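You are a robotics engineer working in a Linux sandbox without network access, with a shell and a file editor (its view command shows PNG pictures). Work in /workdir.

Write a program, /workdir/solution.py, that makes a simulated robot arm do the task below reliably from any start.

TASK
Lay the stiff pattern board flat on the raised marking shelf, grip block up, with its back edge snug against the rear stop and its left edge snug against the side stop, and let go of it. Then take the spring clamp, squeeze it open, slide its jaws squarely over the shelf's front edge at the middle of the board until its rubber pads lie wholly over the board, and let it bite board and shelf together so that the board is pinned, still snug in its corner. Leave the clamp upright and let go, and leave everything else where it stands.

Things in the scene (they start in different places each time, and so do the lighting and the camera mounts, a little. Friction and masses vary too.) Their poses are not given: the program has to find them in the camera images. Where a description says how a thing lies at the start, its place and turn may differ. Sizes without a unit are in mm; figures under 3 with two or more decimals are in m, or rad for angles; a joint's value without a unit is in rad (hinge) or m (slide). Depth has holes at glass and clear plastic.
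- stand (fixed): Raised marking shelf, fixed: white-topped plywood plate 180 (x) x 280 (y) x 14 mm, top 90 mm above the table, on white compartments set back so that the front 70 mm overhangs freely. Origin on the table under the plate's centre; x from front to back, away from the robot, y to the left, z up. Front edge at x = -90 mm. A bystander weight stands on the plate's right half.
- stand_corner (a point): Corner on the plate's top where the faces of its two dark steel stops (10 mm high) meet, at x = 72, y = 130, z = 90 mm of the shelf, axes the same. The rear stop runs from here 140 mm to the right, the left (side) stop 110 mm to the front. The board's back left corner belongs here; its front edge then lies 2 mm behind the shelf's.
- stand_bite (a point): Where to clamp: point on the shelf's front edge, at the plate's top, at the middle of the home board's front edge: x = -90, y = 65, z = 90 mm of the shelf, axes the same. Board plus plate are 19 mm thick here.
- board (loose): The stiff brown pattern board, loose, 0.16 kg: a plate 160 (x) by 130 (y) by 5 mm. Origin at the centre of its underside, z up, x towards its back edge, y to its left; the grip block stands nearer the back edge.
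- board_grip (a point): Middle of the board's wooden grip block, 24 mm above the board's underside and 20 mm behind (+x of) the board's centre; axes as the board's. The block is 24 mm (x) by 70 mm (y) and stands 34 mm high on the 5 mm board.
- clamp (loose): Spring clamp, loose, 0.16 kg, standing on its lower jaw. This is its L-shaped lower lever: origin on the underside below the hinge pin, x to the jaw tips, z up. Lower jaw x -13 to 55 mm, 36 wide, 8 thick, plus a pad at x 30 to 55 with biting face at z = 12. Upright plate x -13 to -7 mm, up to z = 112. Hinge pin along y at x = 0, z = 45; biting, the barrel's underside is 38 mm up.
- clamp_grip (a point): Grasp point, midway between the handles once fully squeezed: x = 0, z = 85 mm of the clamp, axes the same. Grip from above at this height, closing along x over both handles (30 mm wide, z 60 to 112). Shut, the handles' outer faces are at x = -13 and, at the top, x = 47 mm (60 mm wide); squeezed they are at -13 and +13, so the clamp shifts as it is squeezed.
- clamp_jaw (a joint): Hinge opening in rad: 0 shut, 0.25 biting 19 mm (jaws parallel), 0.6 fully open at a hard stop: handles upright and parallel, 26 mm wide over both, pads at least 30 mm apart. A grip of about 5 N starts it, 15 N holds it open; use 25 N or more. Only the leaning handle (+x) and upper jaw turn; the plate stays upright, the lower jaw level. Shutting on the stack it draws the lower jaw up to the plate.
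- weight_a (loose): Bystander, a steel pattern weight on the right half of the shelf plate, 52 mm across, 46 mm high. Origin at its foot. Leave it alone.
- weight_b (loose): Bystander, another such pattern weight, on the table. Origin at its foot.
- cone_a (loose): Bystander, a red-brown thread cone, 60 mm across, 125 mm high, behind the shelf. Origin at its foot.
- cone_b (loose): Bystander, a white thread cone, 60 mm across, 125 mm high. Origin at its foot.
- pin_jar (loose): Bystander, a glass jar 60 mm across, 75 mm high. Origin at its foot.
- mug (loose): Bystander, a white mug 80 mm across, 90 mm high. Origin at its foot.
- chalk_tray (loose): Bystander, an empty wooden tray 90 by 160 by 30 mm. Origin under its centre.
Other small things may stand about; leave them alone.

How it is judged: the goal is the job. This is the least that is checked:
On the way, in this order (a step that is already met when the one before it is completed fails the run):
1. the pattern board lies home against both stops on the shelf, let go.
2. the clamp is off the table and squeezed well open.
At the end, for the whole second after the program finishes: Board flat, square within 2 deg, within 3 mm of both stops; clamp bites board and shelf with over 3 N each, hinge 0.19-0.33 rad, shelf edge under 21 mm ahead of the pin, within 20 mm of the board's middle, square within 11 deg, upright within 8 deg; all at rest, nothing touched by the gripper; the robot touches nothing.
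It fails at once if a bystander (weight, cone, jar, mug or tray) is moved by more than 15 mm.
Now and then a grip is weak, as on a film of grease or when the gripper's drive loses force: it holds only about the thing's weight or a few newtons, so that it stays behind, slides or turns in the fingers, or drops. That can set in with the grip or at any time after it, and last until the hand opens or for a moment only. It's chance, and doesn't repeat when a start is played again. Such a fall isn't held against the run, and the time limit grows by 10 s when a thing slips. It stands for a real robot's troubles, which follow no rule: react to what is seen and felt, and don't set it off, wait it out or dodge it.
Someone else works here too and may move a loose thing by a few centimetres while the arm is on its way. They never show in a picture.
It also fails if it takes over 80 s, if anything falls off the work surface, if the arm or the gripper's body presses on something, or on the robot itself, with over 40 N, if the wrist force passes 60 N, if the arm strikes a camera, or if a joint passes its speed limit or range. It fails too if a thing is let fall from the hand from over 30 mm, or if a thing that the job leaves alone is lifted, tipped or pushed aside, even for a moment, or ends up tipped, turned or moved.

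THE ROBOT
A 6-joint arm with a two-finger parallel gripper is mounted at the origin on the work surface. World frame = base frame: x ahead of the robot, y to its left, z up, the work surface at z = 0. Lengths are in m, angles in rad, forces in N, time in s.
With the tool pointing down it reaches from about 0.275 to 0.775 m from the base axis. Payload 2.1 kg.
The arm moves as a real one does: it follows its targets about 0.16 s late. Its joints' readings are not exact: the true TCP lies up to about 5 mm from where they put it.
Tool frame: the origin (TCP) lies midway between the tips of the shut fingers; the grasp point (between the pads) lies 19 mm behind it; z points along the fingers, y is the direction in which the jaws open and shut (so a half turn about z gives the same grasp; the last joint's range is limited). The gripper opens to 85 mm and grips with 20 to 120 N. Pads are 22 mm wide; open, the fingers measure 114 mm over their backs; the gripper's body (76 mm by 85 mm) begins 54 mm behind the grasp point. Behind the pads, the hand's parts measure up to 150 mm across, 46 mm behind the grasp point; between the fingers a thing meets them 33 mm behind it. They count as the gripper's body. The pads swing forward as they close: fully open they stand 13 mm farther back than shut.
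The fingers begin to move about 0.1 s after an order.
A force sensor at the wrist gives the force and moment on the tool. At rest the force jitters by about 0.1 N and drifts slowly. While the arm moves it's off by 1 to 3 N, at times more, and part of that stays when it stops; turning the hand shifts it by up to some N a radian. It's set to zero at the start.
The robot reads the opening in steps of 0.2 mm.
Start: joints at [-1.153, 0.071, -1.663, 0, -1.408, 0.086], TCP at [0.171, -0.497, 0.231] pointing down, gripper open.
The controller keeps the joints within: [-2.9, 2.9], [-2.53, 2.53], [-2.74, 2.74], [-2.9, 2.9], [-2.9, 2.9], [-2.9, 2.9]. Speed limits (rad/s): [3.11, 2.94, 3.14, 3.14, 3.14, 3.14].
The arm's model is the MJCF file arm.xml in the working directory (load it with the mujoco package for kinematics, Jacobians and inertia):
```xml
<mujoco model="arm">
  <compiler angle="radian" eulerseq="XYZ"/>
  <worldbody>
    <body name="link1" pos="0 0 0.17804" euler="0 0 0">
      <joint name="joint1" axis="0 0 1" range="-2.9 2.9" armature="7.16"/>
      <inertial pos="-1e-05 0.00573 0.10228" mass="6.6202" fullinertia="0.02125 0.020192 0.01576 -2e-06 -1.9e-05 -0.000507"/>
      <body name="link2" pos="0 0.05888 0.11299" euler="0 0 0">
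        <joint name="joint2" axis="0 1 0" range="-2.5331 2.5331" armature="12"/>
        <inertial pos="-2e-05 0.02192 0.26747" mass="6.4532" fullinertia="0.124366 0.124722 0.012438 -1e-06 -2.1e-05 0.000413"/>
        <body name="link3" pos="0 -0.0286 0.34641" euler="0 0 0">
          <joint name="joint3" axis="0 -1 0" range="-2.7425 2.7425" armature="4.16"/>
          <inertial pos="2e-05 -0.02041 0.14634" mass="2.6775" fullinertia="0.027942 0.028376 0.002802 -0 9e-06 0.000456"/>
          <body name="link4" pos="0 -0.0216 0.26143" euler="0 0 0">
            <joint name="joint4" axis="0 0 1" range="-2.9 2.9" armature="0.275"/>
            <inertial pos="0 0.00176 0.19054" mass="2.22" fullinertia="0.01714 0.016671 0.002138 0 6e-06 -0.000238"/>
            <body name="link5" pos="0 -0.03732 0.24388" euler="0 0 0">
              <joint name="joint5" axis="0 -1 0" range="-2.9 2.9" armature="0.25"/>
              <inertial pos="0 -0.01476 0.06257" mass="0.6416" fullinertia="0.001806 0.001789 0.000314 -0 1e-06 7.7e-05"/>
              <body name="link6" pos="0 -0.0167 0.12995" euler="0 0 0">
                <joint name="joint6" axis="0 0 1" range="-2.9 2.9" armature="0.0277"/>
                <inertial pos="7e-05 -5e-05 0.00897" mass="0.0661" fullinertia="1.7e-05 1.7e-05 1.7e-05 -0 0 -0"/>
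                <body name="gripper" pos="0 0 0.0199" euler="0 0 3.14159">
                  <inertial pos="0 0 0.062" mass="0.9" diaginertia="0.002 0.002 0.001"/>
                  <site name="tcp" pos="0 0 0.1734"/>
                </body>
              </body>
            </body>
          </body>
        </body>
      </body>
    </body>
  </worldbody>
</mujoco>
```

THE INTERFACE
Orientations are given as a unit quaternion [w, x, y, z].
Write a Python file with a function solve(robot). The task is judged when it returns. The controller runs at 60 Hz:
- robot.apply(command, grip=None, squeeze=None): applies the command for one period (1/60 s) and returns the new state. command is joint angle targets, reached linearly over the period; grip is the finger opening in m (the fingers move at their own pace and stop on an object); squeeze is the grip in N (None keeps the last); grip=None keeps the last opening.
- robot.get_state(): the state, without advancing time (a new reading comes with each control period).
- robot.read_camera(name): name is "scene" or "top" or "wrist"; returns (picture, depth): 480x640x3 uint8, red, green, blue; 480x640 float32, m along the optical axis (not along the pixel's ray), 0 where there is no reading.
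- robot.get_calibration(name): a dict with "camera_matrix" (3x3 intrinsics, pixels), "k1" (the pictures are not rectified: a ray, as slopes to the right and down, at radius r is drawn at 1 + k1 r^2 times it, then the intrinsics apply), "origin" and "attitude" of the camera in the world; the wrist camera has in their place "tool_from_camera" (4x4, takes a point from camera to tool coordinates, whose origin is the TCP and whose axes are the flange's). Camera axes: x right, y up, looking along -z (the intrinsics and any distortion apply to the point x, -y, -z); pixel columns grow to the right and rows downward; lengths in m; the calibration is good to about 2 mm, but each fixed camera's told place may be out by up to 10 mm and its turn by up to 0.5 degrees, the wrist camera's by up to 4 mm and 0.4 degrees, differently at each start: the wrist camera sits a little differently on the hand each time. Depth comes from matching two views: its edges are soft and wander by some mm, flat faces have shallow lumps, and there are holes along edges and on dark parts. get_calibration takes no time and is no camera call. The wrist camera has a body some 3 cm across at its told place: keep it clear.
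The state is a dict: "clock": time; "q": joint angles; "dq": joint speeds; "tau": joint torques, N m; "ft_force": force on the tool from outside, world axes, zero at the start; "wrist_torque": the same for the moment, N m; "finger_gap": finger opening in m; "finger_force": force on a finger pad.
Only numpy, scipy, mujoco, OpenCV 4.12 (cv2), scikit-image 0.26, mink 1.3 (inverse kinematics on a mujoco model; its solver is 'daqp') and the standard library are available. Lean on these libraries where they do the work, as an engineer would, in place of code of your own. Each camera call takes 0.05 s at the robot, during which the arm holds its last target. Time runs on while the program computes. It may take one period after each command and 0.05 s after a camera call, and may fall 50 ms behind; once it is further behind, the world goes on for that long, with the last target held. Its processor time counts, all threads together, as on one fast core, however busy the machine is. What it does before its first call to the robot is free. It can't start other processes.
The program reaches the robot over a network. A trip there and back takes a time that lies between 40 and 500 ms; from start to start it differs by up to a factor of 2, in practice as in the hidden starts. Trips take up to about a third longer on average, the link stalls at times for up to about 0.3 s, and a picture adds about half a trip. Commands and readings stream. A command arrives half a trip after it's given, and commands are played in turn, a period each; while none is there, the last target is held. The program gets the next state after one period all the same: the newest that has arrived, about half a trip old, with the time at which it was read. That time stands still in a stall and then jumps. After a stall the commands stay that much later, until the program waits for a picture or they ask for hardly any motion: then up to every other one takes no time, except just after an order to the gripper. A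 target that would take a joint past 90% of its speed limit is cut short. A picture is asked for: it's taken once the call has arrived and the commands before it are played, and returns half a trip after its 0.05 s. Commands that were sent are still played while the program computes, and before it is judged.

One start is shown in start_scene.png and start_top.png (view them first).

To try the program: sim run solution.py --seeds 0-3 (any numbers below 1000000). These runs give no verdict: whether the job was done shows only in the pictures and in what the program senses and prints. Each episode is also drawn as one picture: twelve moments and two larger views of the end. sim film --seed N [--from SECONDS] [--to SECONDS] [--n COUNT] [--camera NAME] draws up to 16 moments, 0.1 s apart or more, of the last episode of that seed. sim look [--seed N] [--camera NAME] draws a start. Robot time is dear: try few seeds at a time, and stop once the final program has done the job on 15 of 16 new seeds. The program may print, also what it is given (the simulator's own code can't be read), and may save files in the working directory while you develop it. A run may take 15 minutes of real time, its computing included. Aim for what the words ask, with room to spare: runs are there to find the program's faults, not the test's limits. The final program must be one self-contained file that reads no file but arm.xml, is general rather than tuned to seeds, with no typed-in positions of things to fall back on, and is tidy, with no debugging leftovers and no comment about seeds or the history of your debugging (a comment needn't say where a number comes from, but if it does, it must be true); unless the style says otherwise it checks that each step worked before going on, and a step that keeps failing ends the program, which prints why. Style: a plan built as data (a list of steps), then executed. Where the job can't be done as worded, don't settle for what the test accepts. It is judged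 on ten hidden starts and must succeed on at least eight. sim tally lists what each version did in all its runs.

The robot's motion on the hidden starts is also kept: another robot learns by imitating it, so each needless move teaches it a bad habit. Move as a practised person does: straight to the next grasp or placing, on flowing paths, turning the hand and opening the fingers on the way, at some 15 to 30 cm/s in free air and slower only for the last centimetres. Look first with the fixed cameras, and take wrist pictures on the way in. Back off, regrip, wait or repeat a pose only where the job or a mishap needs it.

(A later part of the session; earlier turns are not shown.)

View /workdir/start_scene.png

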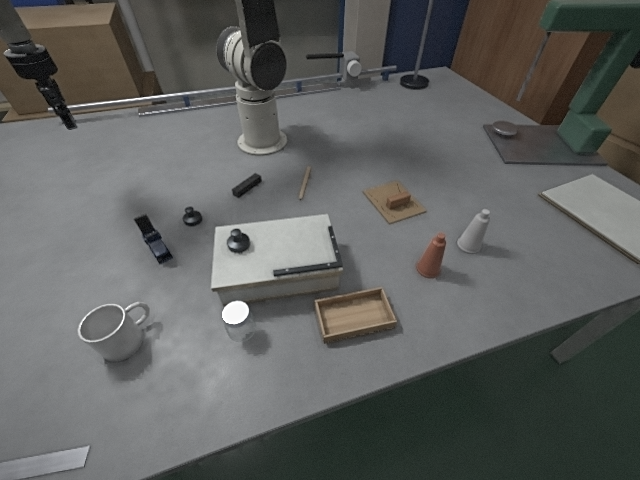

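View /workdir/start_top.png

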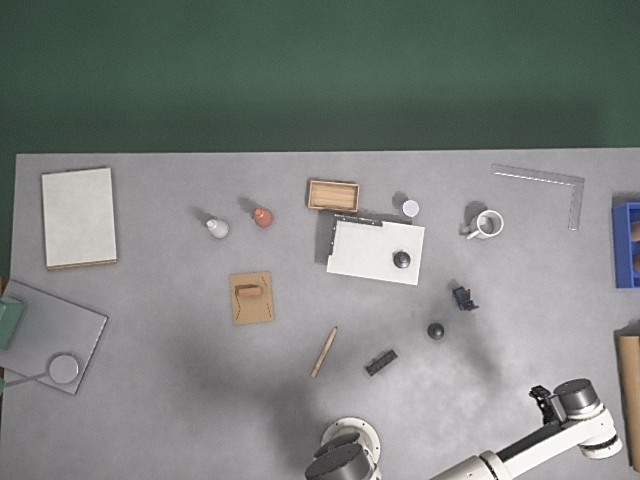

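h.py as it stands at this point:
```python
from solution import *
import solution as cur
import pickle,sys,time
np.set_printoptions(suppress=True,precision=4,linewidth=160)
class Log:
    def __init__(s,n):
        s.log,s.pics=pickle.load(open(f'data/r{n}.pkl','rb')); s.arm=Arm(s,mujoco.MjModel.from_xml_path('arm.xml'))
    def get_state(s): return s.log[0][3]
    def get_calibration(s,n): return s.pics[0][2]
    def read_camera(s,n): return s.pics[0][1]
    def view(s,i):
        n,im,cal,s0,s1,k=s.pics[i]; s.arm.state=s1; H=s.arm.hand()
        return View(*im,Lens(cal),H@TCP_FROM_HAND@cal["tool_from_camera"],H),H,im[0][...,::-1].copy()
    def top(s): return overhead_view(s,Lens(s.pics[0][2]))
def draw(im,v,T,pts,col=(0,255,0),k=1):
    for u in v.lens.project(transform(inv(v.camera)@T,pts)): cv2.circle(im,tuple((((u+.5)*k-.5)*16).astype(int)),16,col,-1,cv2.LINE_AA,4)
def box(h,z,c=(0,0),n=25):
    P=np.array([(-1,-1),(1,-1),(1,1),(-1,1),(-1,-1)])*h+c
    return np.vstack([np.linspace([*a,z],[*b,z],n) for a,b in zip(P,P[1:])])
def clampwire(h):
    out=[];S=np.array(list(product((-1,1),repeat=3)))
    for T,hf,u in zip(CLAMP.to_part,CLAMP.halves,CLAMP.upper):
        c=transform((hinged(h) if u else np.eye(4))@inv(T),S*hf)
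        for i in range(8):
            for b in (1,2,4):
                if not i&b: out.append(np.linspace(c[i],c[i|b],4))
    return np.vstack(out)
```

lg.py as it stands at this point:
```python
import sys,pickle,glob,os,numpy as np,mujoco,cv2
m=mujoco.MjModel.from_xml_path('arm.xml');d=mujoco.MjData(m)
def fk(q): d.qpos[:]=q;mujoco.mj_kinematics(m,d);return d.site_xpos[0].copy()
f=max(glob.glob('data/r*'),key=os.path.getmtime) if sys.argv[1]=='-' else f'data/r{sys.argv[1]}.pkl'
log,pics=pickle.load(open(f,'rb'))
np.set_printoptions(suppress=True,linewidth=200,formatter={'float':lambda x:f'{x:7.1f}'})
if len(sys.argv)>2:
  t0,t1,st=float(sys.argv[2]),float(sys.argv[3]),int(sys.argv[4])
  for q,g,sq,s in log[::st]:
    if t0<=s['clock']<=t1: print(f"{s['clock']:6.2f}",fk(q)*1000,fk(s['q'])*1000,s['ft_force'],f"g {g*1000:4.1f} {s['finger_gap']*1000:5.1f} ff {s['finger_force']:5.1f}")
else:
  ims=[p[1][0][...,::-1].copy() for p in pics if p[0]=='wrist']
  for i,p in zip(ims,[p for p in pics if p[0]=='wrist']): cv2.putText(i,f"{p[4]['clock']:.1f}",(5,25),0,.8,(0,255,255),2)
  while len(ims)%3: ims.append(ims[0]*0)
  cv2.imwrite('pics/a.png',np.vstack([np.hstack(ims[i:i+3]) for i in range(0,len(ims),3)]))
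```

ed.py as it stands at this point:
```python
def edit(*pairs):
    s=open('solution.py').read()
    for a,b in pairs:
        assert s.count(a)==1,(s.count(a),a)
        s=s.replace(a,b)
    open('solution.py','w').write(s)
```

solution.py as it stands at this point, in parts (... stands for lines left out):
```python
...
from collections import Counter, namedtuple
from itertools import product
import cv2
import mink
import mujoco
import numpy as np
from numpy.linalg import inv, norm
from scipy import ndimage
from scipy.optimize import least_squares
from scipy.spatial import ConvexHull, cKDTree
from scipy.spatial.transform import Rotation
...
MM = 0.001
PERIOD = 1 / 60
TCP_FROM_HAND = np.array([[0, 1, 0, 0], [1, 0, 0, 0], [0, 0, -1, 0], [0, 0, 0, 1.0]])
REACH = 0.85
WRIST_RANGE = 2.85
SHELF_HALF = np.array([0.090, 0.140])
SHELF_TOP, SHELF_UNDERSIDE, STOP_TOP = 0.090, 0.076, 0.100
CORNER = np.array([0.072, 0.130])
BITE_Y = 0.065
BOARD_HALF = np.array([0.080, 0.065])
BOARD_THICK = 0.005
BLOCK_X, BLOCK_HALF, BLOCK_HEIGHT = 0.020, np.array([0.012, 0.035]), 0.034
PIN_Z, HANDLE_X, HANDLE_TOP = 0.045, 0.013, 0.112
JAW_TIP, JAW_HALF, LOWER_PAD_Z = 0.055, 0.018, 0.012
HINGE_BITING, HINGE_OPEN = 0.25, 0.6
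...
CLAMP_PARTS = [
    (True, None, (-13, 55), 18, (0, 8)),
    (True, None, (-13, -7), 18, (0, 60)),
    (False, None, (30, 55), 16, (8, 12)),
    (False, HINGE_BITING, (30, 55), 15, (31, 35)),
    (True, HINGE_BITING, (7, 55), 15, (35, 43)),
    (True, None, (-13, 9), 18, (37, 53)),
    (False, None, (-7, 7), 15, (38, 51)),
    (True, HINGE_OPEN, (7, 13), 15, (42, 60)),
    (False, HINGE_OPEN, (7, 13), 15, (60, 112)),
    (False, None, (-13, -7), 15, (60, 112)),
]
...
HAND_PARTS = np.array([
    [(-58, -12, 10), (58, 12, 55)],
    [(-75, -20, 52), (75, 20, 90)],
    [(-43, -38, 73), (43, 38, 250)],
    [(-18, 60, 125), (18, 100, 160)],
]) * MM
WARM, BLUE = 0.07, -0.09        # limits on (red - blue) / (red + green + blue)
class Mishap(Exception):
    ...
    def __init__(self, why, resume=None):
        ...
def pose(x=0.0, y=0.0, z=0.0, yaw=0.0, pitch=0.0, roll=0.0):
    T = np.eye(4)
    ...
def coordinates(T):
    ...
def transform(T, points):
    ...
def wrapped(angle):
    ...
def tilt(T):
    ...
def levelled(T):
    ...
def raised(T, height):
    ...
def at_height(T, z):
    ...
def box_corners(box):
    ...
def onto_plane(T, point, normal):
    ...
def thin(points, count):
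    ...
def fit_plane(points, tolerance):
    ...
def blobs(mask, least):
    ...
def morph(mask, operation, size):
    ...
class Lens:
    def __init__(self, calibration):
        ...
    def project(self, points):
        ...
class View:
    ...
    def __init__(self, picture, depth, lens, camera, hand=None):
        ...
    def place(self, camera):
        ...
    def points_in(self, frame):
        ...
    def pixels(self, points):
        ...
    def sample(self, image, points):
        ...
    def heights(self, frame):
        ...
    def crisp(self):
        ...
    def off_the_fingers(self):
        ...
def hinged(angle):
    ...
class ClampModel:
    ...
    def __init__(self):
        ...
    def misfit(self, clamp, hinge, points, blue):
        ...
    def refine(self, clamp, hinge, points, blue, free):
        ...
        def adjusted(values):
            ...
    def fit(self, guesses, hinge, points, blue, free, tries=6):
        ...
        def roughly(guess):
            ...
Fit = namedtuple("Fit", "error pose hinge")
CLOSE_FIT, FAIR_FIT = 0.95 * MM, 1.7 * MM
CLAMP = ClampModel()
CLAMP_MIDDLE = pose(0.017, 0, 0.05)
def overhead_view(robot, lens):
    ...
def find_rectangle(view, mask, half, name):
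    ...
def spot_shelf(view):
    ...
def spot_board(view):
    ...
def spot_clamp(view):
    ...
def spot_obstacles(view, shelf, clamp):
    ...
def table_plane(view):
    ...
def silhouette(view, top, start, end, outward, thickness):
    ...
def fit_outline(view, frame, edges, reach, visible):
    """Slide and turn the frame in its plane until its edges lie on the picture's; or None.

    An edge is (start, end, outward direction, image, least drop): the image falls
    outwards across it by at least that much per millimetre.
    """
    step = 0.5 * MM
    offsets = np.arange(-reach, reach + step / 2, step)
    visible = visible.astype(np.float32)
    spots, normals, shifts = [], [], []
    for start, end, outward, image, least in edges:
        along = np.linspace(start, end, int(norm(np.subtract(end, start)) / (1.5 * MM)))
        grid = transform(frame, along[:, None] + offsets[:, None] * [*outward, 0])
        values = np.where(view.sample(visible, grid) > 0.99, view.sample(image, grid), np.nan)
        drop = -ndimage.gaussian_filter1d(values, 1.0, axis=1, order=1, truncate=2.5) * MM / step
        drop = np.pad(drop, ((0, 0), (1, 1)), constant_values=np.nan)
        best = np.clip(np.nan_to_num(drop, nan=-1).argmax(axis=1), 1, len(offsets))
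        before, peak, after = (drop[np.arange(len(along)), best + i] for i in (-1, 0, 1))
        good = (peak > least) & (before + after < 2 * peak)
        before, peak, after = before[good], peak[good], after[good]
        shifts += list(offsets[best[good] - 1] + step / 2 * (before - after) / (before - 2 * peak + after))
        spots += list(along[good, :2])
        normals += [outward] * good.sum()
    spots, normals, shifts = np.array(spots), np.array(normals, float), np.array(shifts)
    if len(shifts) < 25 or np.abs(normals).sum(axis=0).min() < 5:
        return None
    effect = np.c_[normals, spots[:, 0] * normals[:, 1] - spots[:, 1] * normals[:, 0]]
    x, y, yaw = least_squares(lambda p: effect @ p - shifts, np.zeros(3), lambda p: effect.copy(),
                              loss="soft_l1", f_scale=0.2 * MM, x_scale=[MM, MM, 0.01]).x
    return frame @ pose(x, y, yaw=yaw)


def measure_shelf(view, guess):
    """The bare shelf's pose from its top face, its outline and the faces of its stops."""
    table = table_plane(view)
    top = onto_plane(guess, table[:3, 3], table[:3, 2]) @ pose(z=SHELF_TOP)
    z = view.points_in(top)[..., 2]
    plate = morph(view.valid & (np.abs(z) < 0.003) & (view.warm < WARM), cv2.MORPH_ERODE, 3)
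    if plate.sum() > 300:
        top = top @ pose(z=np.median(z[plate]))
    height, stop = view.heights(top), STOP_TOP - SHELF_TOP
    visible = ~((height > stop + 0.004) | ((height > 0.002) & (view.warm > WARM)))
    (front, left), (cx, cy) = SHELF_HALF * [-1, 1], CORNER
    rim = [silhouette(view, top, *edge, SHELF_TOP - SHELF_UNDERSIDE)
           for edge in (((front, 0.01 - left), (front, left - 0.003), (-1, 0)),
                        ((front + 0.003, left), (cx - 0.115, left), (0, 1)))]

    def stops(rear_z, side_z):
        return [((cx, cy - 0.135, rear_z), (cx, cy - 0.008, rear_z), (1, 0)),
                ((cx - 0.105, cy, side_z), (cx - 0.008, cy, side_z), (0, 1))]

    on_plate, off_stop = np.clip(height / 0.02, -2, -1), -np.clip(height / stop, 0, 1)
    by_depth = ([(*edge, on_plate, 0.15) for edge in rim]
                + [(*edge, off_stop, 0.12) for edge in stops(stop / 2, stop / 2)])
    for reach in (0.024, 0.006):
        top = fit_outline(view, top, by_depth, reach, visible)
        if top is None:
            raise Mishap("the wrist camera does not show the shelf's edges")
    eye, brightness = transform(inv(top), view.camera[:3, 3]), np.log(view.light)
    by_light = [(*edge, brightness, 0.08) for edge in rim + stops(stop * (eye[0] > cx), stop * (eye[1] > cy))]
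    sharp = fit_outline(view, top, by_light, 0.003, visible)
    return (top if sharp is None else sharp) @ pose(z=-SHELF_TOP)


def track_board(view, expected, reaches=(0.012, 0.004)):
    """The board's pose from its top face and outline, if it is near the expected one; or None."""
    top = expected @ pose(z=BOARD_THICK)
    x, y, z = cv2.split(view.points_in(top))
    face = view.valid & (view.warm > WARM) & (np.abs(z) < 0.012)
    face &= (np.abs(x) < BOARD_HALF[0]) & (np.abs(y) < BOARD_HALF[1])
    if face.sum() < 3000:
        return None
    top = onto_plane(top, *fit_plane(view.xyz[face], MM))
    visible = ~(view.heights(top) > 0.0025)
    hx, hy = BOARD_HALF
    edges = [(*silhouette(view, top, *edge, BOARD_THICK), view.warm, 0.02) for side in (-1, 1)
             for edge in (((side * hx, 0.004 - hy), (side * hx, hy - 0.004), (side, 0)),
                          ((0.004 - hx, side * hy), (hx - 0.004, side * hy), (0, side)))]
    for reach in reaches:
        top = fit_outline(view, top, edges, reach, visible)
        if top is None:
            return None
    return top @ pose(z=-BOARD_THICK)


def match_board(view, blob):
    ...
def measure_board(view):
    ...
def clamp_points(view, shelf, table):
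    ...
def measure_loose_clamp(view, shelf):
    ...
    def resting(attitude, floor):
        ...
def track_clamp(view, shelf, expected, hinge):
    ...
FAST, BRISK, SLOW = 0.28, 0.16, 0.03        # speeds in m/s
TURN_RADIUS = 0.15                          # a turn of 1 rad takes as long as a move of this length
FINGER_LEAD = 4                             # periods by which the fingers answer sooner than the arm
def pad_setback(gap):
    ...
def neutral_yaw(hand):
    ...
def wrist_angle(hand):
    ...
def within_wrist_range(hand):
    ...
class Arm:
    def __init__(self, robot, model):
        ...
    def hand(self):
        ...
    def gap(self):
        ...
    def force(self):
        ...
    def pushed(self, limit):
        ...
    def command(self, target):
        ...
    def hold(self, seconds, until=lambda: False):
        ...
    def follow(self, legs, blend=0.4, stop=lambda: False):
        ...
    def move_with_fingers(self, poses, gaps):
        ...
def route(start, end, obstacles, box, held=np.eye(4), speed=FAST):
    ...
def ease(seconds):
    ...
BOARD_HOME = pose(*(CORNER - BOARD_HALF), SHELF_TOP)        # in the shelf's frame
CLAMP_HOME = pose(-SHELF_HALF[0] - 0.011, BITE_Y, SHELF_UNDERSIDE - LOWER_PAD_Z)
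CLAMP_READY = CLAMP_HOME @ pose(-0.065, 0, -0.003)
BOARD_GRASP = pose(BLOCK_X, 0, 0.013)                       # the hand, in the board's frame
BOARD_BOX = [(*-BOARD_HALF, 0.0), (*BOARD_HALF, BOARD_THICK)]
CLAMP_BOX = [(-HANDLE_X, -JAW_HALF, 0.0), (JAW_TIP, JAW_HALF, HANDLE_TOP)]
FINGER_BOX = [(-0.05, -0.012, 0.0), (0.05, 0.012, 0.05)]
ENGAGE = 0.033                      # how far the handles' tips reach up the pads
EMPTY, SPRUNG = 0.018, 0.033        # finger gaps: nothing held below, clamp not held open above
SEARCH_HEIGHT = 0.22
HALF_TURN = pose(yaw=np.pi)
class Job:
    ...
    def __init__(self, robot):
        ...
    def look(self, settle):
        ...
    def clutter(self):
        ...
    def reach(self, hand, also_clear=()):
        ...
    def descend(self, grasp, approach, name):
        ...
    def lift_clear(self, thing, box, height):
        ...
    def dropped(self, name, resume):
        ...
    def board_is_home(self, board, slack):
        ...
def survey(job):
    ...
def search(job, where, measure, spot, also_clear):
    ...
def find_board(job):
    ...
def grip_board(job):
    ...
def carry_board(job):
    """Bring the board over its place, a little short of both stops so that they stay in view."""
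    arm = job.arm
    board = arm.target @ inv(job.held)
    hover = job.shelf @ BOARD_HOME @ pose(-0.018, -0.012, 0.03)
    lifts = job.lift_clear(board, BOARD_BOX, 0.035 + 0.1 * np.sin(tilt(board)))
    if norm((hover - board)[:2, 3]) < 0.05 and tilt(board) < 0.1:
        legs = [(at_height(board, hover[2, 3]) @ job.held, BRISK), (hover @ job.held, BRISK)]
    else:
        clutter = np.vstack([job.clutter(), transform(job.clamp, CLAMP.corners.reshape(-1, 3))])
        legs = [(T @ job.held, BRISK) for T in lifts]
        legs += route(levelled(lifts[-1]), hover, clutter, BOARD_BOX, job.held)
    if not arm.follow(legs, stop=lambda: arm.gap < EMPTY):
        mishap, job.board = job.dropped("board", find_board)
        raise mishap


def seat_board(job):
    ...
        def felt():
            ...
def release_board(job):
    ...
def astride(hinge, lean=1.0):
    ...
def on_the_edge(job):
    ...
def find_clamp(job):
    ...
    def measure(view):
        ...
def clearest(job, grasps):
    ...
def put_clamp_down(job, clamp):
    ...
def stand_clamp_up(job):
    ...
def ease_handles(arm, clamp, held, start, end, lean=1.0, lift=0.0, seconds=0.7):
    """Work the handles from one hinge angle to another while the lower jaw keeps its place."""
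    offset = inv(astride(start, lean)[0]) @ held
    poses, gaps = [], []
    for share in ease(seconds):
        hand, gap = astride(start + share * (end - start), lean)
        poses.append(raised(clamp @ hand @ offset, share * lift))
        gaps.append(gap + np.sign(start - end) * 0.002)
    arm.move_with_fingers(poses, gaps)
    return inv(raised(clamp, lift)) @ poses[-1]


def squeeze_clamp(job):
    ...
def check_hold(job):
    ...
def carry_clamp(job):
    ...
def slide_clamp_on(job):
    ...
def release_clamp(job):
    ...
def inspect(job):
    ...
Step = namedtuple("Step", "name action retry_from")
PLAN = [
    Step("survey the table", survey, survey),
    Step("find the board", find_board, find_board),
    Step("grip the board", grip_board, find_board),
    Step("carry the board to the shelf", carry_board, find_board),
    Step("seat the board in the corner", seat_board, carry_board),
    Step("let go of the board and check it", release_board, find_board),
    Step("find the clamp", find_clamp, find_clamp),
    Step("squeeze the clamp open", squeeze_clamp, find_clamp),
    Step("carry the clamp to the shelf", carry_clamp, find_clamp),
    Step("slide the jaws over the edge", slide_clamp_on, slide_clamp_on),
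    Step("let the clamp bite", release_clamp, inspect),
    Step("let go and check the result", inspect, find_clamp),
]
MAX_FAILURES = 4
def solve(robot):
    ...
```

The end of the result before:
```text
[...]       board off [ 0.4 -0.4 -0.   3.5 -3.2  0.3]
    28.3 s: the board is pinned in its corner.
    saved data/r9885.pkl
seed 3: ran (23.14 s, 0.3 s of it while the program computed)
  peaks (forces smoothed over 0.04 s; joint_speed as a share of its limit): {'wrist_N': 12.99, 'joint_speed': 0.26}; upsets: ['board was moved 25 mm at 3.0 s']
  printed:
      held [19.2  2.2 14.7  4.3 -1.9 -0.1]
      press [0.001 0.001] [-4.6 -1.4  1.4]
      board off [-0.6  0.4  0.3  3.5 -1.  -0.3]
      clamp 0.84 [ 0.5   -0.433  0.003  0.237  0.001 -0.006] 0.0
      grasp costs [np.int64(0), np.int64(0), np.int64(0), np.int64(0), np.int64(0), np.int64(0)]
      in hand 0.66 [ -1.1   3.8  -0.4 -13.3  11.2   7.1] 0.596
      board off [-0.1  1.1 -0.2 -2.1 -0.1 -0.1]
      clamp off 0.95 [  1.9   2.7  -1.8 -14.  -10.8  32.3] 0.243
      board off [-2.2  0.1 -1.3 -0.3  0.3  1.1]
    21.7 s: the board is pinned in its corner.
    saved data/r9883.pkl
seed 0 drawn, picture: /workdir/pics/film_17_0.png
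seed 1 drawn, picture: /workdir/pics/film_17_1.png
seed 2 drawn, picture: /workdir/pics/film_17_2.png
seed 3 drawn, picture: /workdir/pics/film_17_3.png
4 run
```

```bash
cd /workdir; cat > t7.py <<'E'
from h import *
for n in sys.argv[1:]:
    L=Log(n); print(n)
    for nm,im,cal,s0,s1,k in L.pics[1:]:
        def P(q): L.arm.state={'q':q}; return L.arm.hand()[:3,3]*1000
        c=P(L.log[k-1][0]); nx=[l[3] for l in L.log[k:k+6]]
        print(f"{s0['clock']:.2f} {s1['clock']:.2f} next {nx[0]['clock'] if nx else 0:.2f}",(P(s0['q'])-c).round(1),(P(s1['q'])-c).round(1),[(P(x['q'])-c).round(1) for x in nx[::5]])
E
python t7.py 9885 9883; python lg.py 9885 3 5 6; python lg.py 9885 7 10 5;  python lg.py 9883 2.8 4.6 6; python lg.py 9883 18.8 21 4;python lg.py 9883
```

View /workdir/pics/a.png

```text
9885
4.23 4.46 next 4.56 [-4.6 -8.1  1.7] [-0.6 -0.5  0.8] [array([-0. , -0.1,  1.5]), array([0.1, 0. , 1.4])]
7.93 8.18 next 8.19 [-0.2  8.4  2.4] [0.2 1.3 1.3] [array([0.2, 1.3, 1.3]), array([0.1, 1.2, 0.8])]
10.07 10.30 next 10.32 [0.9 0.5 0.1] [0.4 0.3 0.1] [array([0.4, 0.3, 0.1]), array([0.3, 0.1, 0.1])]
11.05 11.28 next 11.39 [ 0.6  0.4 -6.8] [-0.2 -0.  -0.5] [array([-0.2, -0. , -0.2]), array([-0.1, -0. , -0.1])]
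13.55 13.77 next 13.78 [1.2 0.7 1.2] [0.1 0.1 0.1] [array([0.1, 0.1, 0.1]), array([0.1, 0.1, 0. ])]
15.53 15.76 next 15.78 [0.2 0.3 0.2] [0.3 0.3 0.3] [array([0.3, 0.3, 0.4]), array([0.3, 0.3, 0.3])]
18.22 18.49 next 18.51 [ 1.1 29.2  3. ] [-0.1  1.2  0. ] [array([-0. ,  1.2,  0.2]), array([0.4, 1. , 1. ])]
23.73 23.96 next 24.04 [ -3.5 -13.8   0.8] [-0.5 -1.2  0.2] [array([-0.1, -1. ,  0.5]), array([ 0. , -0.9,  0.5])]
27.98 28.27 next 0.00 [  0.8  -0.5 -13.5] [0.4 0.1 1. ] []
9883
3.97 4.21 next 4.32 [ -6.  -13.2   2. ] [-0.7 -0.9  0.3] [array([ 0. , -0.3,  1.2]), array([ 0.2, -0.2,  1.2])]
8.17 8.39 next 8.40 [-0.9  3.9  1.6] [0.  0.6 0.9] [array([0. , 0.6, 0.9]), array([0.1, 0.6, 0.7])]
10.19 10.43 next 10.46 [ 0.4 -0.6  0.4] [0.4 0.  0.3] [array([0.4, 0. , 0.3]), array([0.4, 0. , 0.3])]
12.51 12.76 next 12.78 [ 2.9 15.   3.2] [0.2 0.8 1. ] [array([0.3, 0.8, 1.1]), array([0.5, 0.6, 1.4])]
17.10 17.47 next 17.55 [  0.6 -34.6   3.5] [ 0.2 -0.9  0.8] [array([ 0.1, -0.9,  0.7]), array([ 0. , -0.8,  0.4])]
21.47 21.69 next 0.00 [0.6 0.2 0.8] [0.2 0.1 0.1] []
  3.01 [  446.8   142.1   135.1] [  413.8    66.3   147.2] [   -0.5    -0.2     0.1] g 60.0  59.9 ff   0.0
  3.13 [  457.8   167.5   131.3] [  427.5    98.1   142.4] [    0.2    -0.0     0.5] g 60.0  59.9 ff   0.0
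  3.23 [  468.8   193.0   127.5] [  438.5   123.6   138.6] [    0.1    -1.4    -0.3] g 60.0  59.9 ff   0.0
  3.33 [  479.8   218.4   123.5] [  447.8   145.6   135.1] [    0.1    -0.5    -0.1] g 60.0  59.9 ff   0.0
  3.42 [  490.7   243.6   118.3] [  457.9   168.8   131.8] [   -0.7    -0.2     0.3] g 60.0  59.9 ff   0.0
  3.53 [  501.4   268.3   111.1] [  469.7   195.8   128.1] [    0.9     0.4     0.5] g 60.0  59.9 ff   0.0
  3.62 [  512.0   292.9   102.8] [  478.9   216.9   124.6] [   -0.9    -0.7     0.3] g 60.0  59.9 ff   0.0
  3.73 [  522.6   317.4    94.3] [  490.6   244.2   118.7] [   -0.6    -0.5     0.7] g 60.0  59.9 ff   0.0
  3.83 [  532.9   341.0    86.2] [  502.2   271.0   111.0] [   -0.6     0.2     0.9] g 60.0  59.9 ff   0.0
  3.92 [  540.2   358.0    80.4] [  511.9   293.5   103.5] [   -0.0     0.7     0.6] g 60.0  59.9 ff   0.0
  4.03 [  543.0   364.4    78.2] [  523.6   320.1    94.5] [    1.1    -0.0    -0.4] g 60.0  59.9 ff   0.0
  4.13 [  543.2   364.9    78.0] [  532.9   342.2    86.3] [   -0.3     0.4    -0.1] g 60.0  59.9 ff   0.0
  4.23 [  543.2   364.9    78.0] [  538.6   356.9    79.7] [   -0.0     1.0    -0.3] g 60.0  59.9 ff   0.0
  4.64 [  543.7   364.8    77.5] [  543.3   364.9    79.4] [   -0.2     0.1     0.3] g 60.0  59.9 ff   0.0
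  4.73 [  548.6   363.6    72.4] [  543.3   364.9    78.9] [   -0.1     0.1     0.3] g 60.0  59.9 ff   0.0
  4.73 [  556.2   361.7    60.9] [  543.3   364.9    78.9] [   -0.1     0.1     0.3] g 60.0  59.9 ff   0.0
  4.93 [  558.8   361.1    46.0] [  544.2   364.7    77.0] [   -0.3     0.1     0.0] g 60.0  59.9 ff   0.0
  7.06 [  576.6   221.2   132.9] [  566.1   312.6   109.4] [   -0.2     0.5    -1.6] g  0.0  23.2 ff  40.8
  7.11 [  579.5   198.1   133.0] [  567.8   300.2   115.6] [    0.4     0.6    -0.9] g  0.0  23.2 ff  40.8
  7.22 [  582.5   174.9   133.0] [  571.9   270.6   127.9] [   -0.1     0.4    -1.1] g  0.0  23.2 ff  40.8
  7.29 [  585.4   151.8   133.0] [  574.3   253.0   132.2] [   -0.4    -0.1    -0.5] g  0.0  23.2 ff  40.8
  7.38 [  588.3   128.7   133.0] [  577.2   228.1   135.0] [   -0.7     0.4    -1.4] g  0.0  23.2 ff  40.8
  7.47 [  591.1   106.6   133.0] [  579.8   204.8   135.5] [    0.1    -0.0    -1.5] g  0.0  23.2 ff  40.8
  7.53 [  593.2    90.2   133.0] [  581.8   188.6   135.5] [    0.4     0.5    -1.1] g  0.0  23.2 ff  40.8
  7.61 [  594.2    82.4   133.0] [  584.7   165.4   135.5] [    0.1    -0.1    -0.6] g  0.0  23.2 ff  40.8
  7.72 [  594.4    80.8   133.0] [  588.8   133.1   135.6] [   -0.4    -0.5    -2.5] g  0.0  23.2 ff  40.8
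  7.78 [  594.4    80.8   133.0] [  590.7   117.7   135.6] [   -1.0    -0.3    -2.2] g  0.0  23.2 ff  40.8
  7.89 [  594.4    80.8   133.0] [  593.5    94.8   135.5] [   -0.5    -1.7    -1.4] g  0.0  23.2 ff  40.8
  8.19 [  594.4    80.8   133.0] [  594.6    82.0   134.3] [   -0.0     0.3    -1.6] g  0.0  23.2 ff  40.8
  8.28 [  594.6    81.0   132.7] [  594.4    82.0   133.8] [   -0.3     0.2    -1.6] g  0.0  23.2 ff  40.8
  8.37 [  596.3    82.5   130.2] [  594.4    81.7   133.4] [   -0.3     0.3    -1.6] g  0.0  23.2 ff  40.8
  8.44 [  599.7    85.8   125.1] [  594.4    81.5   133.2] [   -0.0     0.0    -1.5] g  0.0  23.2 ff  40.8
  8.53 [  602.9    88.7   120.2] [  594.5    81.4   132.3] [   -0.2     0.2    -1.3] g  0.0  23.2 ff  40.8
  8.62 [  604.5    90.1   117.1] [  596.0    82.2   130.1] [   -0.7    -0.4    -1.6] g  0.0  23.2 ff  40.8
  8.70 [  605.5    90.8   114.8] [  599.1    84.7   126.2] [    0.0    -0.1    -1.4] g  0.0  23.2 ff  40.8
  8.78 [  606.4    91.4   112.5] [  601.5    87.4   121.5] [   -0.1    -0.0    -1.8] g  0.0  23.2 ff  40.8
  8.87 [  607.3    92.0   110.3] [  603.3    89.5   116.8] [   -0.2     0.3    -1.6] g  0.0  23.2 ff  40.8
  8.94 [  608.3    92.7   108.6] [  604.5    90.4   114.7] [   -0.3     0.2    -1.8] g  0.0  23.2 ff  40.8
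  9.03 [  609.3    93.4   107.9] [  605.9    91.1   113.0] [   -0.5    -0.1    -1.6] g  0.0  23.2 ff  40.8
  9.09 [  610.3    94.1   107.8] [  606.8    91.6   111.6] [   -0.3    -0.1    -1.5] g  0.0  23.2 ff  40.8
  9.18 [  611.3    94.8   107.8] [  607.8    92.3   109.7] [   -0.1     0.0    -1.8] g  0.0  23.2 ff  40.8
  9.28 [  612.2    95.5   107.7] [  608.8    93.0   108.4] [   -0.1    -0.0    -1.9] g  0.0  23.2 ff  40.8
  9.35 [  612.8    95.9   107.7] [  609.6    93.7   107.9] [   -5.8     0.1    -0.4] g  0.0  23.2 ff  40.9
  9.44 [  612.9    95.9   107.7] [  609.7    94.0   107.8] [  -12.7    -3.8     6.5] g  0.0  23.2 ff  41.9
  9.51 [  612.4    95.6   107.7] [  609.8    94.2   107.8] [  -17.5    -5.4     9.3] g  0.0  23.2 ff  42.3
  9.60 [  609.7    94.1   107.8] [  609.8    94.3   107.9] [  -22.0    -6.8    12.8] g  0.0  23.2 ff  42.7
  9.62 [  609.7    94.1   107.8] [  609.8    94.4   107.9] [  -22.5    -6.8    13.1] g  0.0  23.2 ff  42.8
  9.78 [  609.7    94.1   107.8] [  609.8    94.4   107.9] [  -15.0    -5.0     9.3] g 60.0  23.2 ff  42.2
  9.84 [  609.7    94.1   107.8] [  609.8    94.4   107.9] [  -11.2    -3.8     6.0] g 60.0  23.2 ff  41.8
  9.95 [  609.7    94.1   107.8] [  609.8    94.4   107.9] [   -6.4    -1.8     2.4] g 60.0  23.2 ff  41.4
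  2.86 [  419.4   119.7   116.7] [  386.9    39.3   132.2] [   -0.0    -0.6    -0.2] g 60.0  59.9 ff   0.0
  2.97 [  429.7   145.3   112.0] [  398.0    67.0   127.1] [    0.1    -0.8    -0.8] g 60.0  59.9 ff   0.0
  3.03 [  440.1   170.9   107.2] [  404.9    84.0   123.9] [   -0.7    -0.7    -0.5] g 60.0  59.9 ff   0.0
  3.17 [  450.4   196.5   102.5] [  418.6   118.1   117.7] [   -0.5     0.2    -0.5] g 60.0  59.9 ff   0.0
  3.27 [  460.7   222.1    97.7] [  428.8   143.7   112.9] [   -0.2    -0.2    -0.4] g 60.0  59.9 ff   0.0
  3.33 [  471.1   247.7    93.0] [  435.7   160.7   109.8] [    0.2    -1.2    -0.3] g 60.0  59.9 ff   0.0
  3.46 [  481.4   273.2    88.2] [  448.6   192.7   103.9] [   -0.9    -0.1    -0.4] g 60.0  59.9 ff   0.0
  3.56 [  491.6   298.4    83.6] [  458.9   218.3    99.2] [   -0.9     0.1     0.2] g 60.0  59.9 ff   0.0
  3.67 [  499.6   318.3    79.9] [  470.1   246.0    94.1] [   -0.1    -0.4     0.3] g 60.0  59.9 ff   0.0
  3.76 [  503.1   327.1    78.2] [  479.7   269.6    89.8] [   -0.3    -0.1     0.1] g 60.0  59.9 ff   0.0
  3.87 [  503.6   328.3    78.0] [  490.5   296.3    84.6] [   -0.3     0.7    -0.4] g 60.0  59.9 ff   0.0
  3.95 [  503.6   328.3    78.0] [  496.7   312.6    80.7] [    0.2     0.8    -0.0] g 60.0  59.9 ff   0.0
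  4.38 [  503.5   328.6    77.8] [  503.8   328.1    79.2] [   -0.5    -0.3    -0.2] g 60.0  59.9 ff   0.0
  4.46 [  501.4   333.2    75.1] [  503.8   328.1    78.9] [   -0.7    -0.3    -0.1] g 60.0  59.9 ff   0.0
  4.58 [  496.4   344.1    68.4] [  503.8   328.1    78.4] [   -0.5    -0.3     0.0] g 60.0  59.9 ff   0.0
 18.88 [  468.5   -50.1   142.3] [  451.4   -50.9   142.4] [   -0.5     0.1    -1.9] g  0.0  25.0 ff  34.5
 18.93 [  471.6   -50.0   142.5] [  454.3   -50.8   142.3] [   -0.2    -0.2    -1.7] g  0.0  25.0 ff  34.5
 19.00 [  474.0   -49.9   142.8] [  458.6   -50.6   142.2] [   -0.4    -0.2    -1.9] g  0.0  25.0 ff  34.5
 19.07 [  476.0   -49.8   143.3] [  462.5   -50.4   142.1] [   -0.0    -0.3    -1.8] g  0.0  25.0 ff  34.5
 19.12 [  477.9   -49.7   143.8] [  465.4   -50.3   142.0] [   -0.4    -0.2    -1.8] g  0.0  25.0 ff  34.5
 19.20 [  479.7   -49.6   144.3] [  469.6   -50.1   142.1] [   -0.0    -0.3    -2.1] g  0.0  25.0 ff  34.5
 19.25 [  481.0   -49.6   144.6] [  471.8   -50.0   142.3] [   -0.2    -0.4    -1.6] g  0.0  25.0 ff  34.5
 19.33 [  481.5   -49.6   144.7] [  474.9   -49.9   142.9] [   -0.3    -0.3    -1.9] g  0.0  25.0 ff  34.5
 19.38 [  481.5   -49.5   144.7] [  476.4   -49.8   143.4] [   -0.3    -0.6    -1.9] g  0.0  25.0 ff  34.5
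 19.47 [  481.6   -49.5   144.7] [  478.8   -49.7   144.1] [   -0.2    -0.2    -2.0] g 28.0  25.0 ff  34.5
 19.52 [  481.8   -49.5   144.5] [  479.9   -49.6   144.4] [   -0.1    -0.4    -1.9] g 28.0  25.0 ff  34.5
 19.59 [  482.5   -49.5   144.1] [  481.0   -49.6   144.5] [   -0.1    -0.3    -1.8] g 29.2  25.0 ff  34.5
 19.67 [  483.3   -49.5   143.3] [  481.3   -49.6   144.6] [   -0.3    -0.2    -2.0] g 31.6  25.0 ff  34.5
 19.73 [  484.2   -49.4   142.3] [  481.3   -49.6   144.7] [    0.4    -0.1    -1.7] g 35.1  27.5 ff   8.3
 19.80 [  485.1   -49.4   141.0] [  481.6   -49.5   145.0] [    2.1    -0.9    -6.3] g 39.1  28.1 ff   6.3
 19.87 [  485.8   -49.4   139.8] [  482.2   -49.5   145.0] [    3.0    -0.7    -7.8] g 43.1  29.3 ff   5.4
 19.90 [  486.2   -49.4   138.9] [  482.6   -49.5   144.9] [    2.3    -0.6    -6.7] g 46.7  30.4 ff   5.6
 20.00 [  486.4   -49.3   138.3] [  483.8   -49.5   143.5] [   -0.5     0.0    -1.5] g 49.4  35.3 ff   6.8
 20.07 [  486.5   -49.3   138.2] [  484.8   -49.4   142.1] [   -0.3    -0.0    -1.6] g 50.8  39.3 ff   6.5
 20.12 [  486.5   -49.3   138.2] [  485.5   -49.4   140.6] [   -0.0    -0.3    -2.0] g 76.0  42.7 ff   6.2
 20.18 [  486.5   -49.3   138.2] [  486.1   -49.4   139.1] [   -0.6    -1.0     1.8] g 76.0  46.0 ff   5.5
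 20.26 [  486.5   -49.3   138.2] [  486.8   -49.6   137.9] [    1.1    -0.5     0.4] g 76.0  49.1 ff   0.4
 20.32 [  486.5   -49.3   138.2] [  486.6   -49.4   137.3] [   -0.3    -0.0    -0.3] g 76.0  50.7 ff   0.0
 20.39 [  486.5   -49.3   138.2] [  486.2   -49.4   137.5] [   -0.4    -0.3    -0.2] g 76.0  54.5 ff   0.0
 20.47 [  486.5   -49.3   138.3] [  486.2   -49.4   138.1] [   -0.3    -0.2    -0.2] g 76.0  65.2 ff   0.0
 20.53 [  486.6   -49.3   138.8] [  486.3   -49.4   138.3] [   -0.3    -0.1    -0.1] g 76.0  74.4 ff   0.0
 20.58 [  487.0   -49.3   141.4] [  486.4   -49.4   138.4] [   -0.1    -0.2    -0.2] g 76.0  76.0 ff   0.0
 20.66 [  487.9   -49.2   147.0] [  486.4   -49.3   138.5] [   -0.3    -0.2    -0.3] g 76.0  76.0 ff   0.0
 20.73 [  489.3   -49.0   155.7] [  486.5   -49.4   138.6] [   -0.3    -0.1    -0.2] g 76.0  76.0 ff   0.0
 20.80 [  490.9   -48.9   165.9] [  486.4   -49.4   139.0] [   -0.2    -0.2    -0.5] g 76.0  76.0 ff   0.0
 20.87 [  492.3   -48.7   176.4] [  486.5   -49.4   140.7] [   -0.1    -0.1    -0.6] g 76.0  76.0 ff   0.0
 20.93 [  493.3   -48.6   187.0] [  487.0   -49.3   144.8] [    0.1    -0.1    -0.5] g 76.0  76.0 ff   0.0
 20.98 [  493.7   -48.6   197.1] [  488.0   -49.2   149.9] [   -0.4    -0.1    -0.8] g 76.0  76.0 ff   0.0
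```

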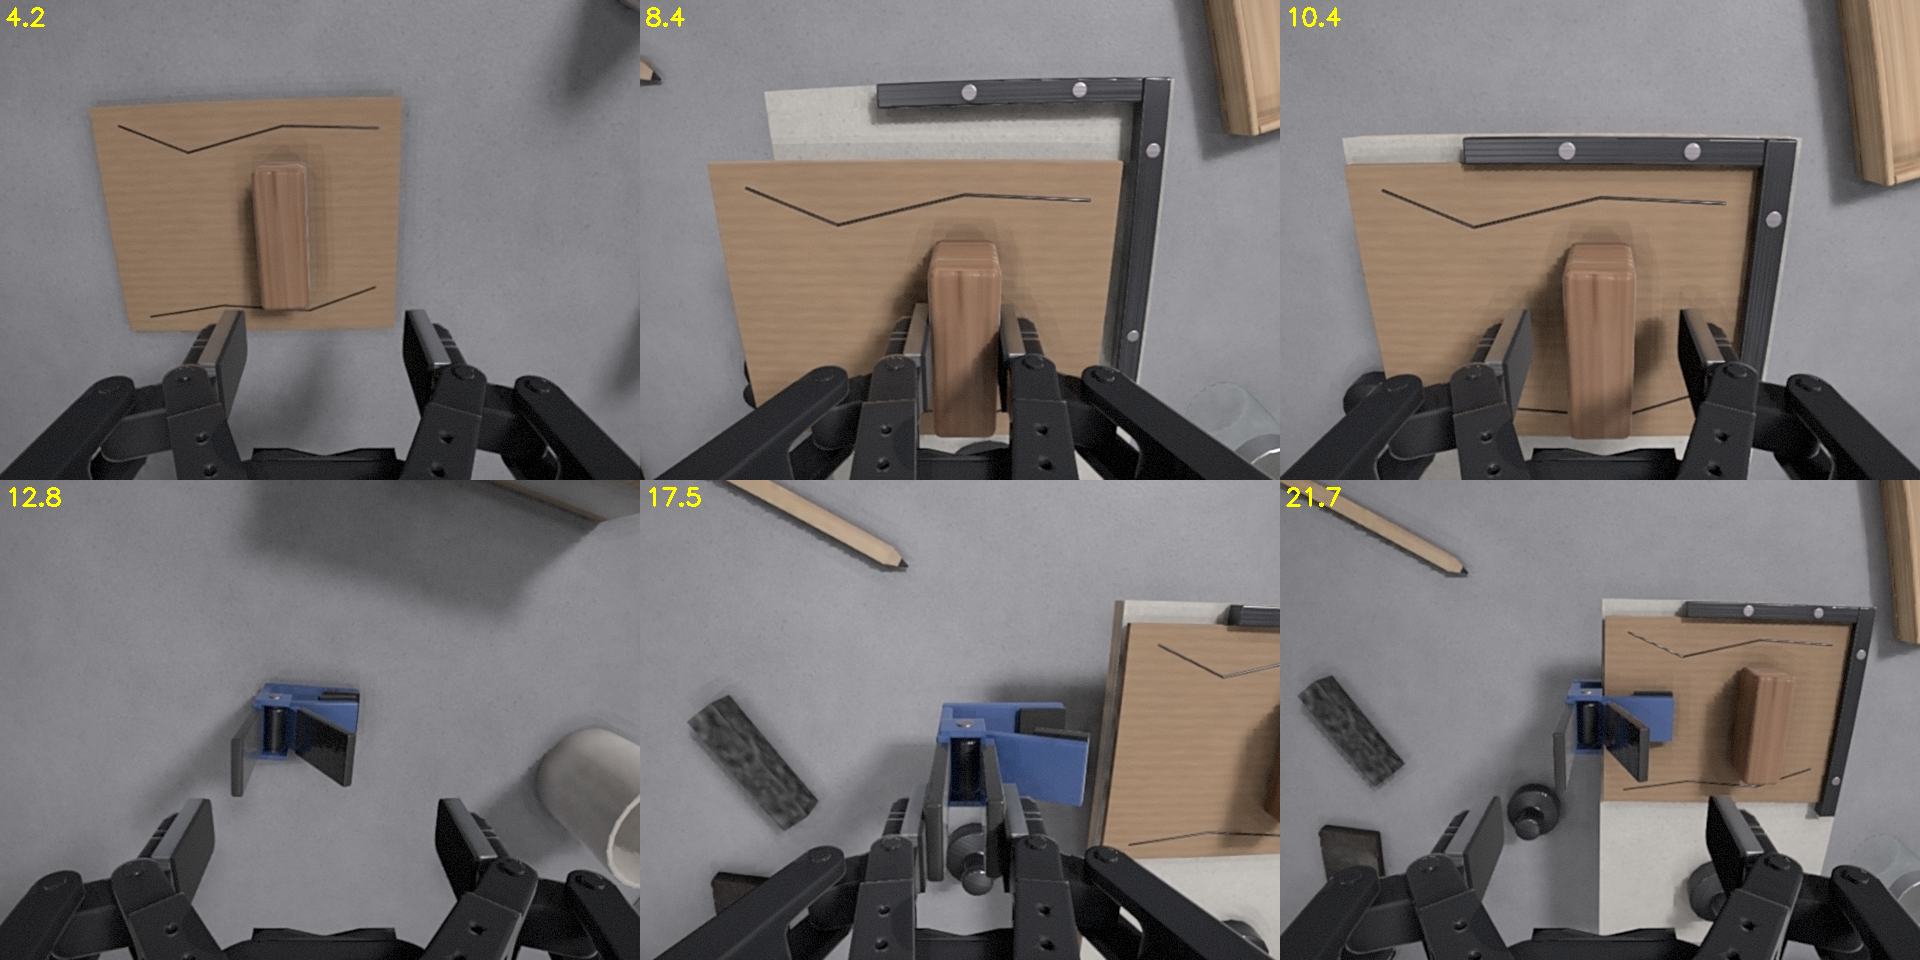

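```bash
cd /workdir; cat > t8.py <<'E'
from h import *
r=[]
for n in (9882,9886,9885,9883):
    L=Log(n); v,H,p=L.view(len(L.pics)-1); r.append(cv2.resize(p[105:205,300:400],None,fx=4,fy=4,interpolation=cv2.INTER_CUBIC))
orig=cur.fit_outline
def fo(*a):
    r=orig(*a); print('   ',None if r is None else coordinates(r)); return r
cur.fit_outline=fo
L=Log(9885); sh=spot_shelf(L.top()); out=[]; print(coordinates(sh))
for i in (2,5):
    v,H,p=L.view(i); p=cv2.resize(p,None,fx=2,fy=2,interpolation=cv2.INTER_CUBIC)
    sh=measure_shelf(v,sh); draw(p,v,sh,box(SHELF_HALF,.09),k=2); draw(p,v,sh,box(BOARD_HALF,.09,CORNER-BOARD_HALF),(255,0,0),k=2)
    b=track_board(v,H@inv(BOARD_GRASP)); draw(p,v,b,box(BOARD_HALF,.005),(0,0,255),k=2)
    out.append(p[100:700,100:1200])
top=np.zeros((400,2200,3),np.uint8); top[:,:1600]=np.hstack(r)
cv2.imwrite('pics/a.png',np.vstack([top,np.hstack(out)]))
E
python t8.py
```

View /workdir/pics/a.png

```text
[ 0.5896  0.0276  0.     -0.2017  0.      0.    ]
    [ 0.5882  0.0308  0.0919 -0.1727 -0.0068 -0.0001]
    [ 0.5881  0.0307  0.0919 -0.1732 -0.0068 -0.0001]
    [ 0.59    0.0302  0.0919 -0.1716 -0.0068 -0.0001]
    [ 0.5761  0.0832  0.1237 -0.2055 -0.0063  0.0029]
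    [ 0.5761  0.0831  0.1237 -0.2053 -0.0063  0.0029]
    [ 0.5881  0.0308  0.0921 -0.1741 -0.0069  0.0001]
    [ 0.588   0.0309  0.0921 -0.1744 -0.0069  0.0001]
    [ 0.5884  0.0313  0.0921 -0.1717 -0.0069  0.0001]
    [ 0.5746  0.0862  0.1261 -0.1749 -0.0104  0.0005]
    [ 0.5746  0.0862  0.1261 -0.1748 -0.0104  0.0005]
```

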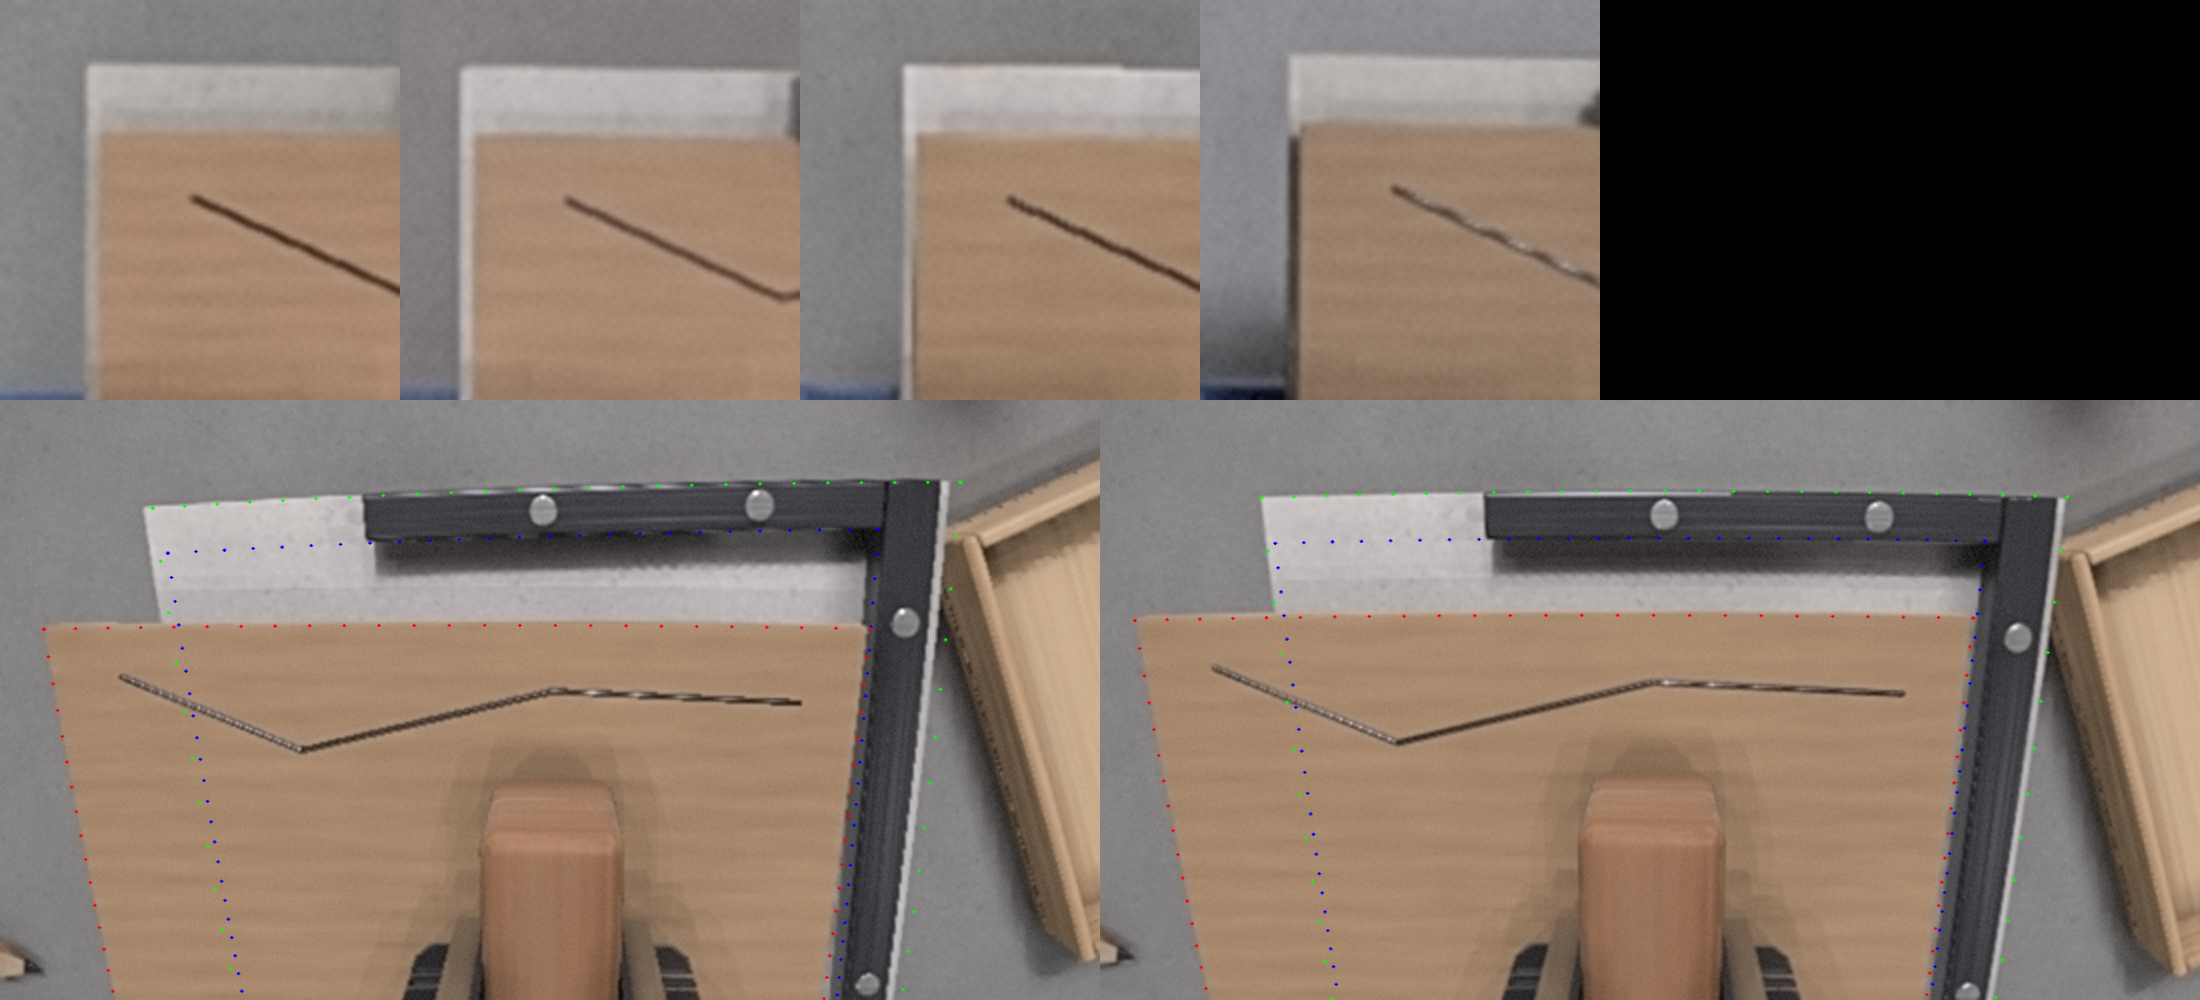

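```bash
cd /workdir; python - <<'E'
from ed import edit
edit(("""    hx, hy = BOARD_HALF
    edges = [(*silhouette(view, top, *edge, BOARD_THICK), view.warm, 0.02) for side in (-1, 1)""",
"""    colour = view.warm * view.light / np.median(view.light[face])
    hx, hy = BOARD_HALF
    edges = [(*silhouette(view, top, *edge, BOARD_THICK), colour, 0.015) for side in (-1, 1)"""),
("""        good = (peak > least) & (before + after < 2 * peak)
""","""        good = (peak > least) & (before + after < 2 * peak)
        if reach < 0.01:        # the guess is close, so skip the stretches that it puts out of sight
            good &= ~np.isnan(values[:, np.abs(offsets) < 2 * MM]).any(axis=1)
"""),
("""    return (top if sharp is None else sharp) @ pose(z=-SHELF_TOP)""",
"""    if sharp is not None and norm(transform(inv(top) @ sharp, [cx, cy, 0])[:2] - CORNER) < 1.2 * MM:
        top = sharp
    return top @ pose(z=-SHELF_TOP)"""),
("pose(-0.018, -0.012, 0.03)","pose(-0.026, -0.012, 0.028)"),
("gaps.append(gap + np.sign(start - end) * 0.002)","gaps.append(gap + (0.002 * share if end < start else -0.002))"),
)
E
cat > t9.py <<'E'
from h import *
for n in (9882,9886,9885,9883):
    L=Log(n); sh=spot_shelf(L.top()); print(n)
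    v,H,p=L.view(2); sh=measure_shelf(v,sh); print(coordinates(sh),coordinates(inv(track_board(v,H@inv(BOARD_GRASP)))@H)*1000)
    N=len(L.pics)
    for i,r in ((N-4,(.012,.004)),(N-2,(.005,.003)),(N-1,(.012,.004))):
        v,H,p=L.view(i); print('  ',i,(coordinates(inv(sh@BOARD_HOME)@track_board(v,sh@BOARD_HOME,r))*1000).round(1))
E
python t9.py
```

```text
9882
[ 0.5199 -0.1432  0.0025 -0.207   0.0028 -0.0023] [18.1803  0.9996 14.7046  0.0527 -3.071  -0.8473]
   3 [ 0.9  0.4  0.7  6.5 -1.3  0.5]
   5 [ 2.   1.4 -0.1  4.4 -0.   0.5]
   6 [-0.2  0.3 -1.2  4.1 -0.3 -0. ]
9886
[ 0.657  -0.0252  0.0032  0.2076 -0.0015 -0.0036] [21.918   1.7002 15.5801  2.123  -0.6212  1.6577]
   3 [ 0.2  0.5  0.3  7.1 -0.7  1.3]
   5 [ 0.7  1.3  0.7  1.  -1.1 -0.4]
   6 [-0.7  0.8 -1.2  0.2 -0.6  2.9]
9885
[ 0.5881  0.0304  0.0019 -0.1754 -0.0068 -0.0001] [18.5043  2.5506 15.5074  3.5263  4.6582 -2.1596]
   6 [  0.1  -1.1   0.3 -24.5  -1.3   0.7]
   8 [ 1.6  2.5  1.7 -0.6 -1.5  0.3]
   9 [ 0.9  0.6  0.3  2.8 -3.   0.8]
9883
[ 0.5852 -0.1085  0.0034  0.045  -0.0004 -0.0035] [19.2187  1.993  14.6778  3.666  -1.8863 -0.1218]
   3 [-0.5  0.3  0.3  3.4 -0.9  0. ]
   5 [ 1.2  1.  -0.2 -1.6 -0.1 -0.1]
   6 [-1.3  0.1 -1.3 -0.1  0.3  1.1]
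```

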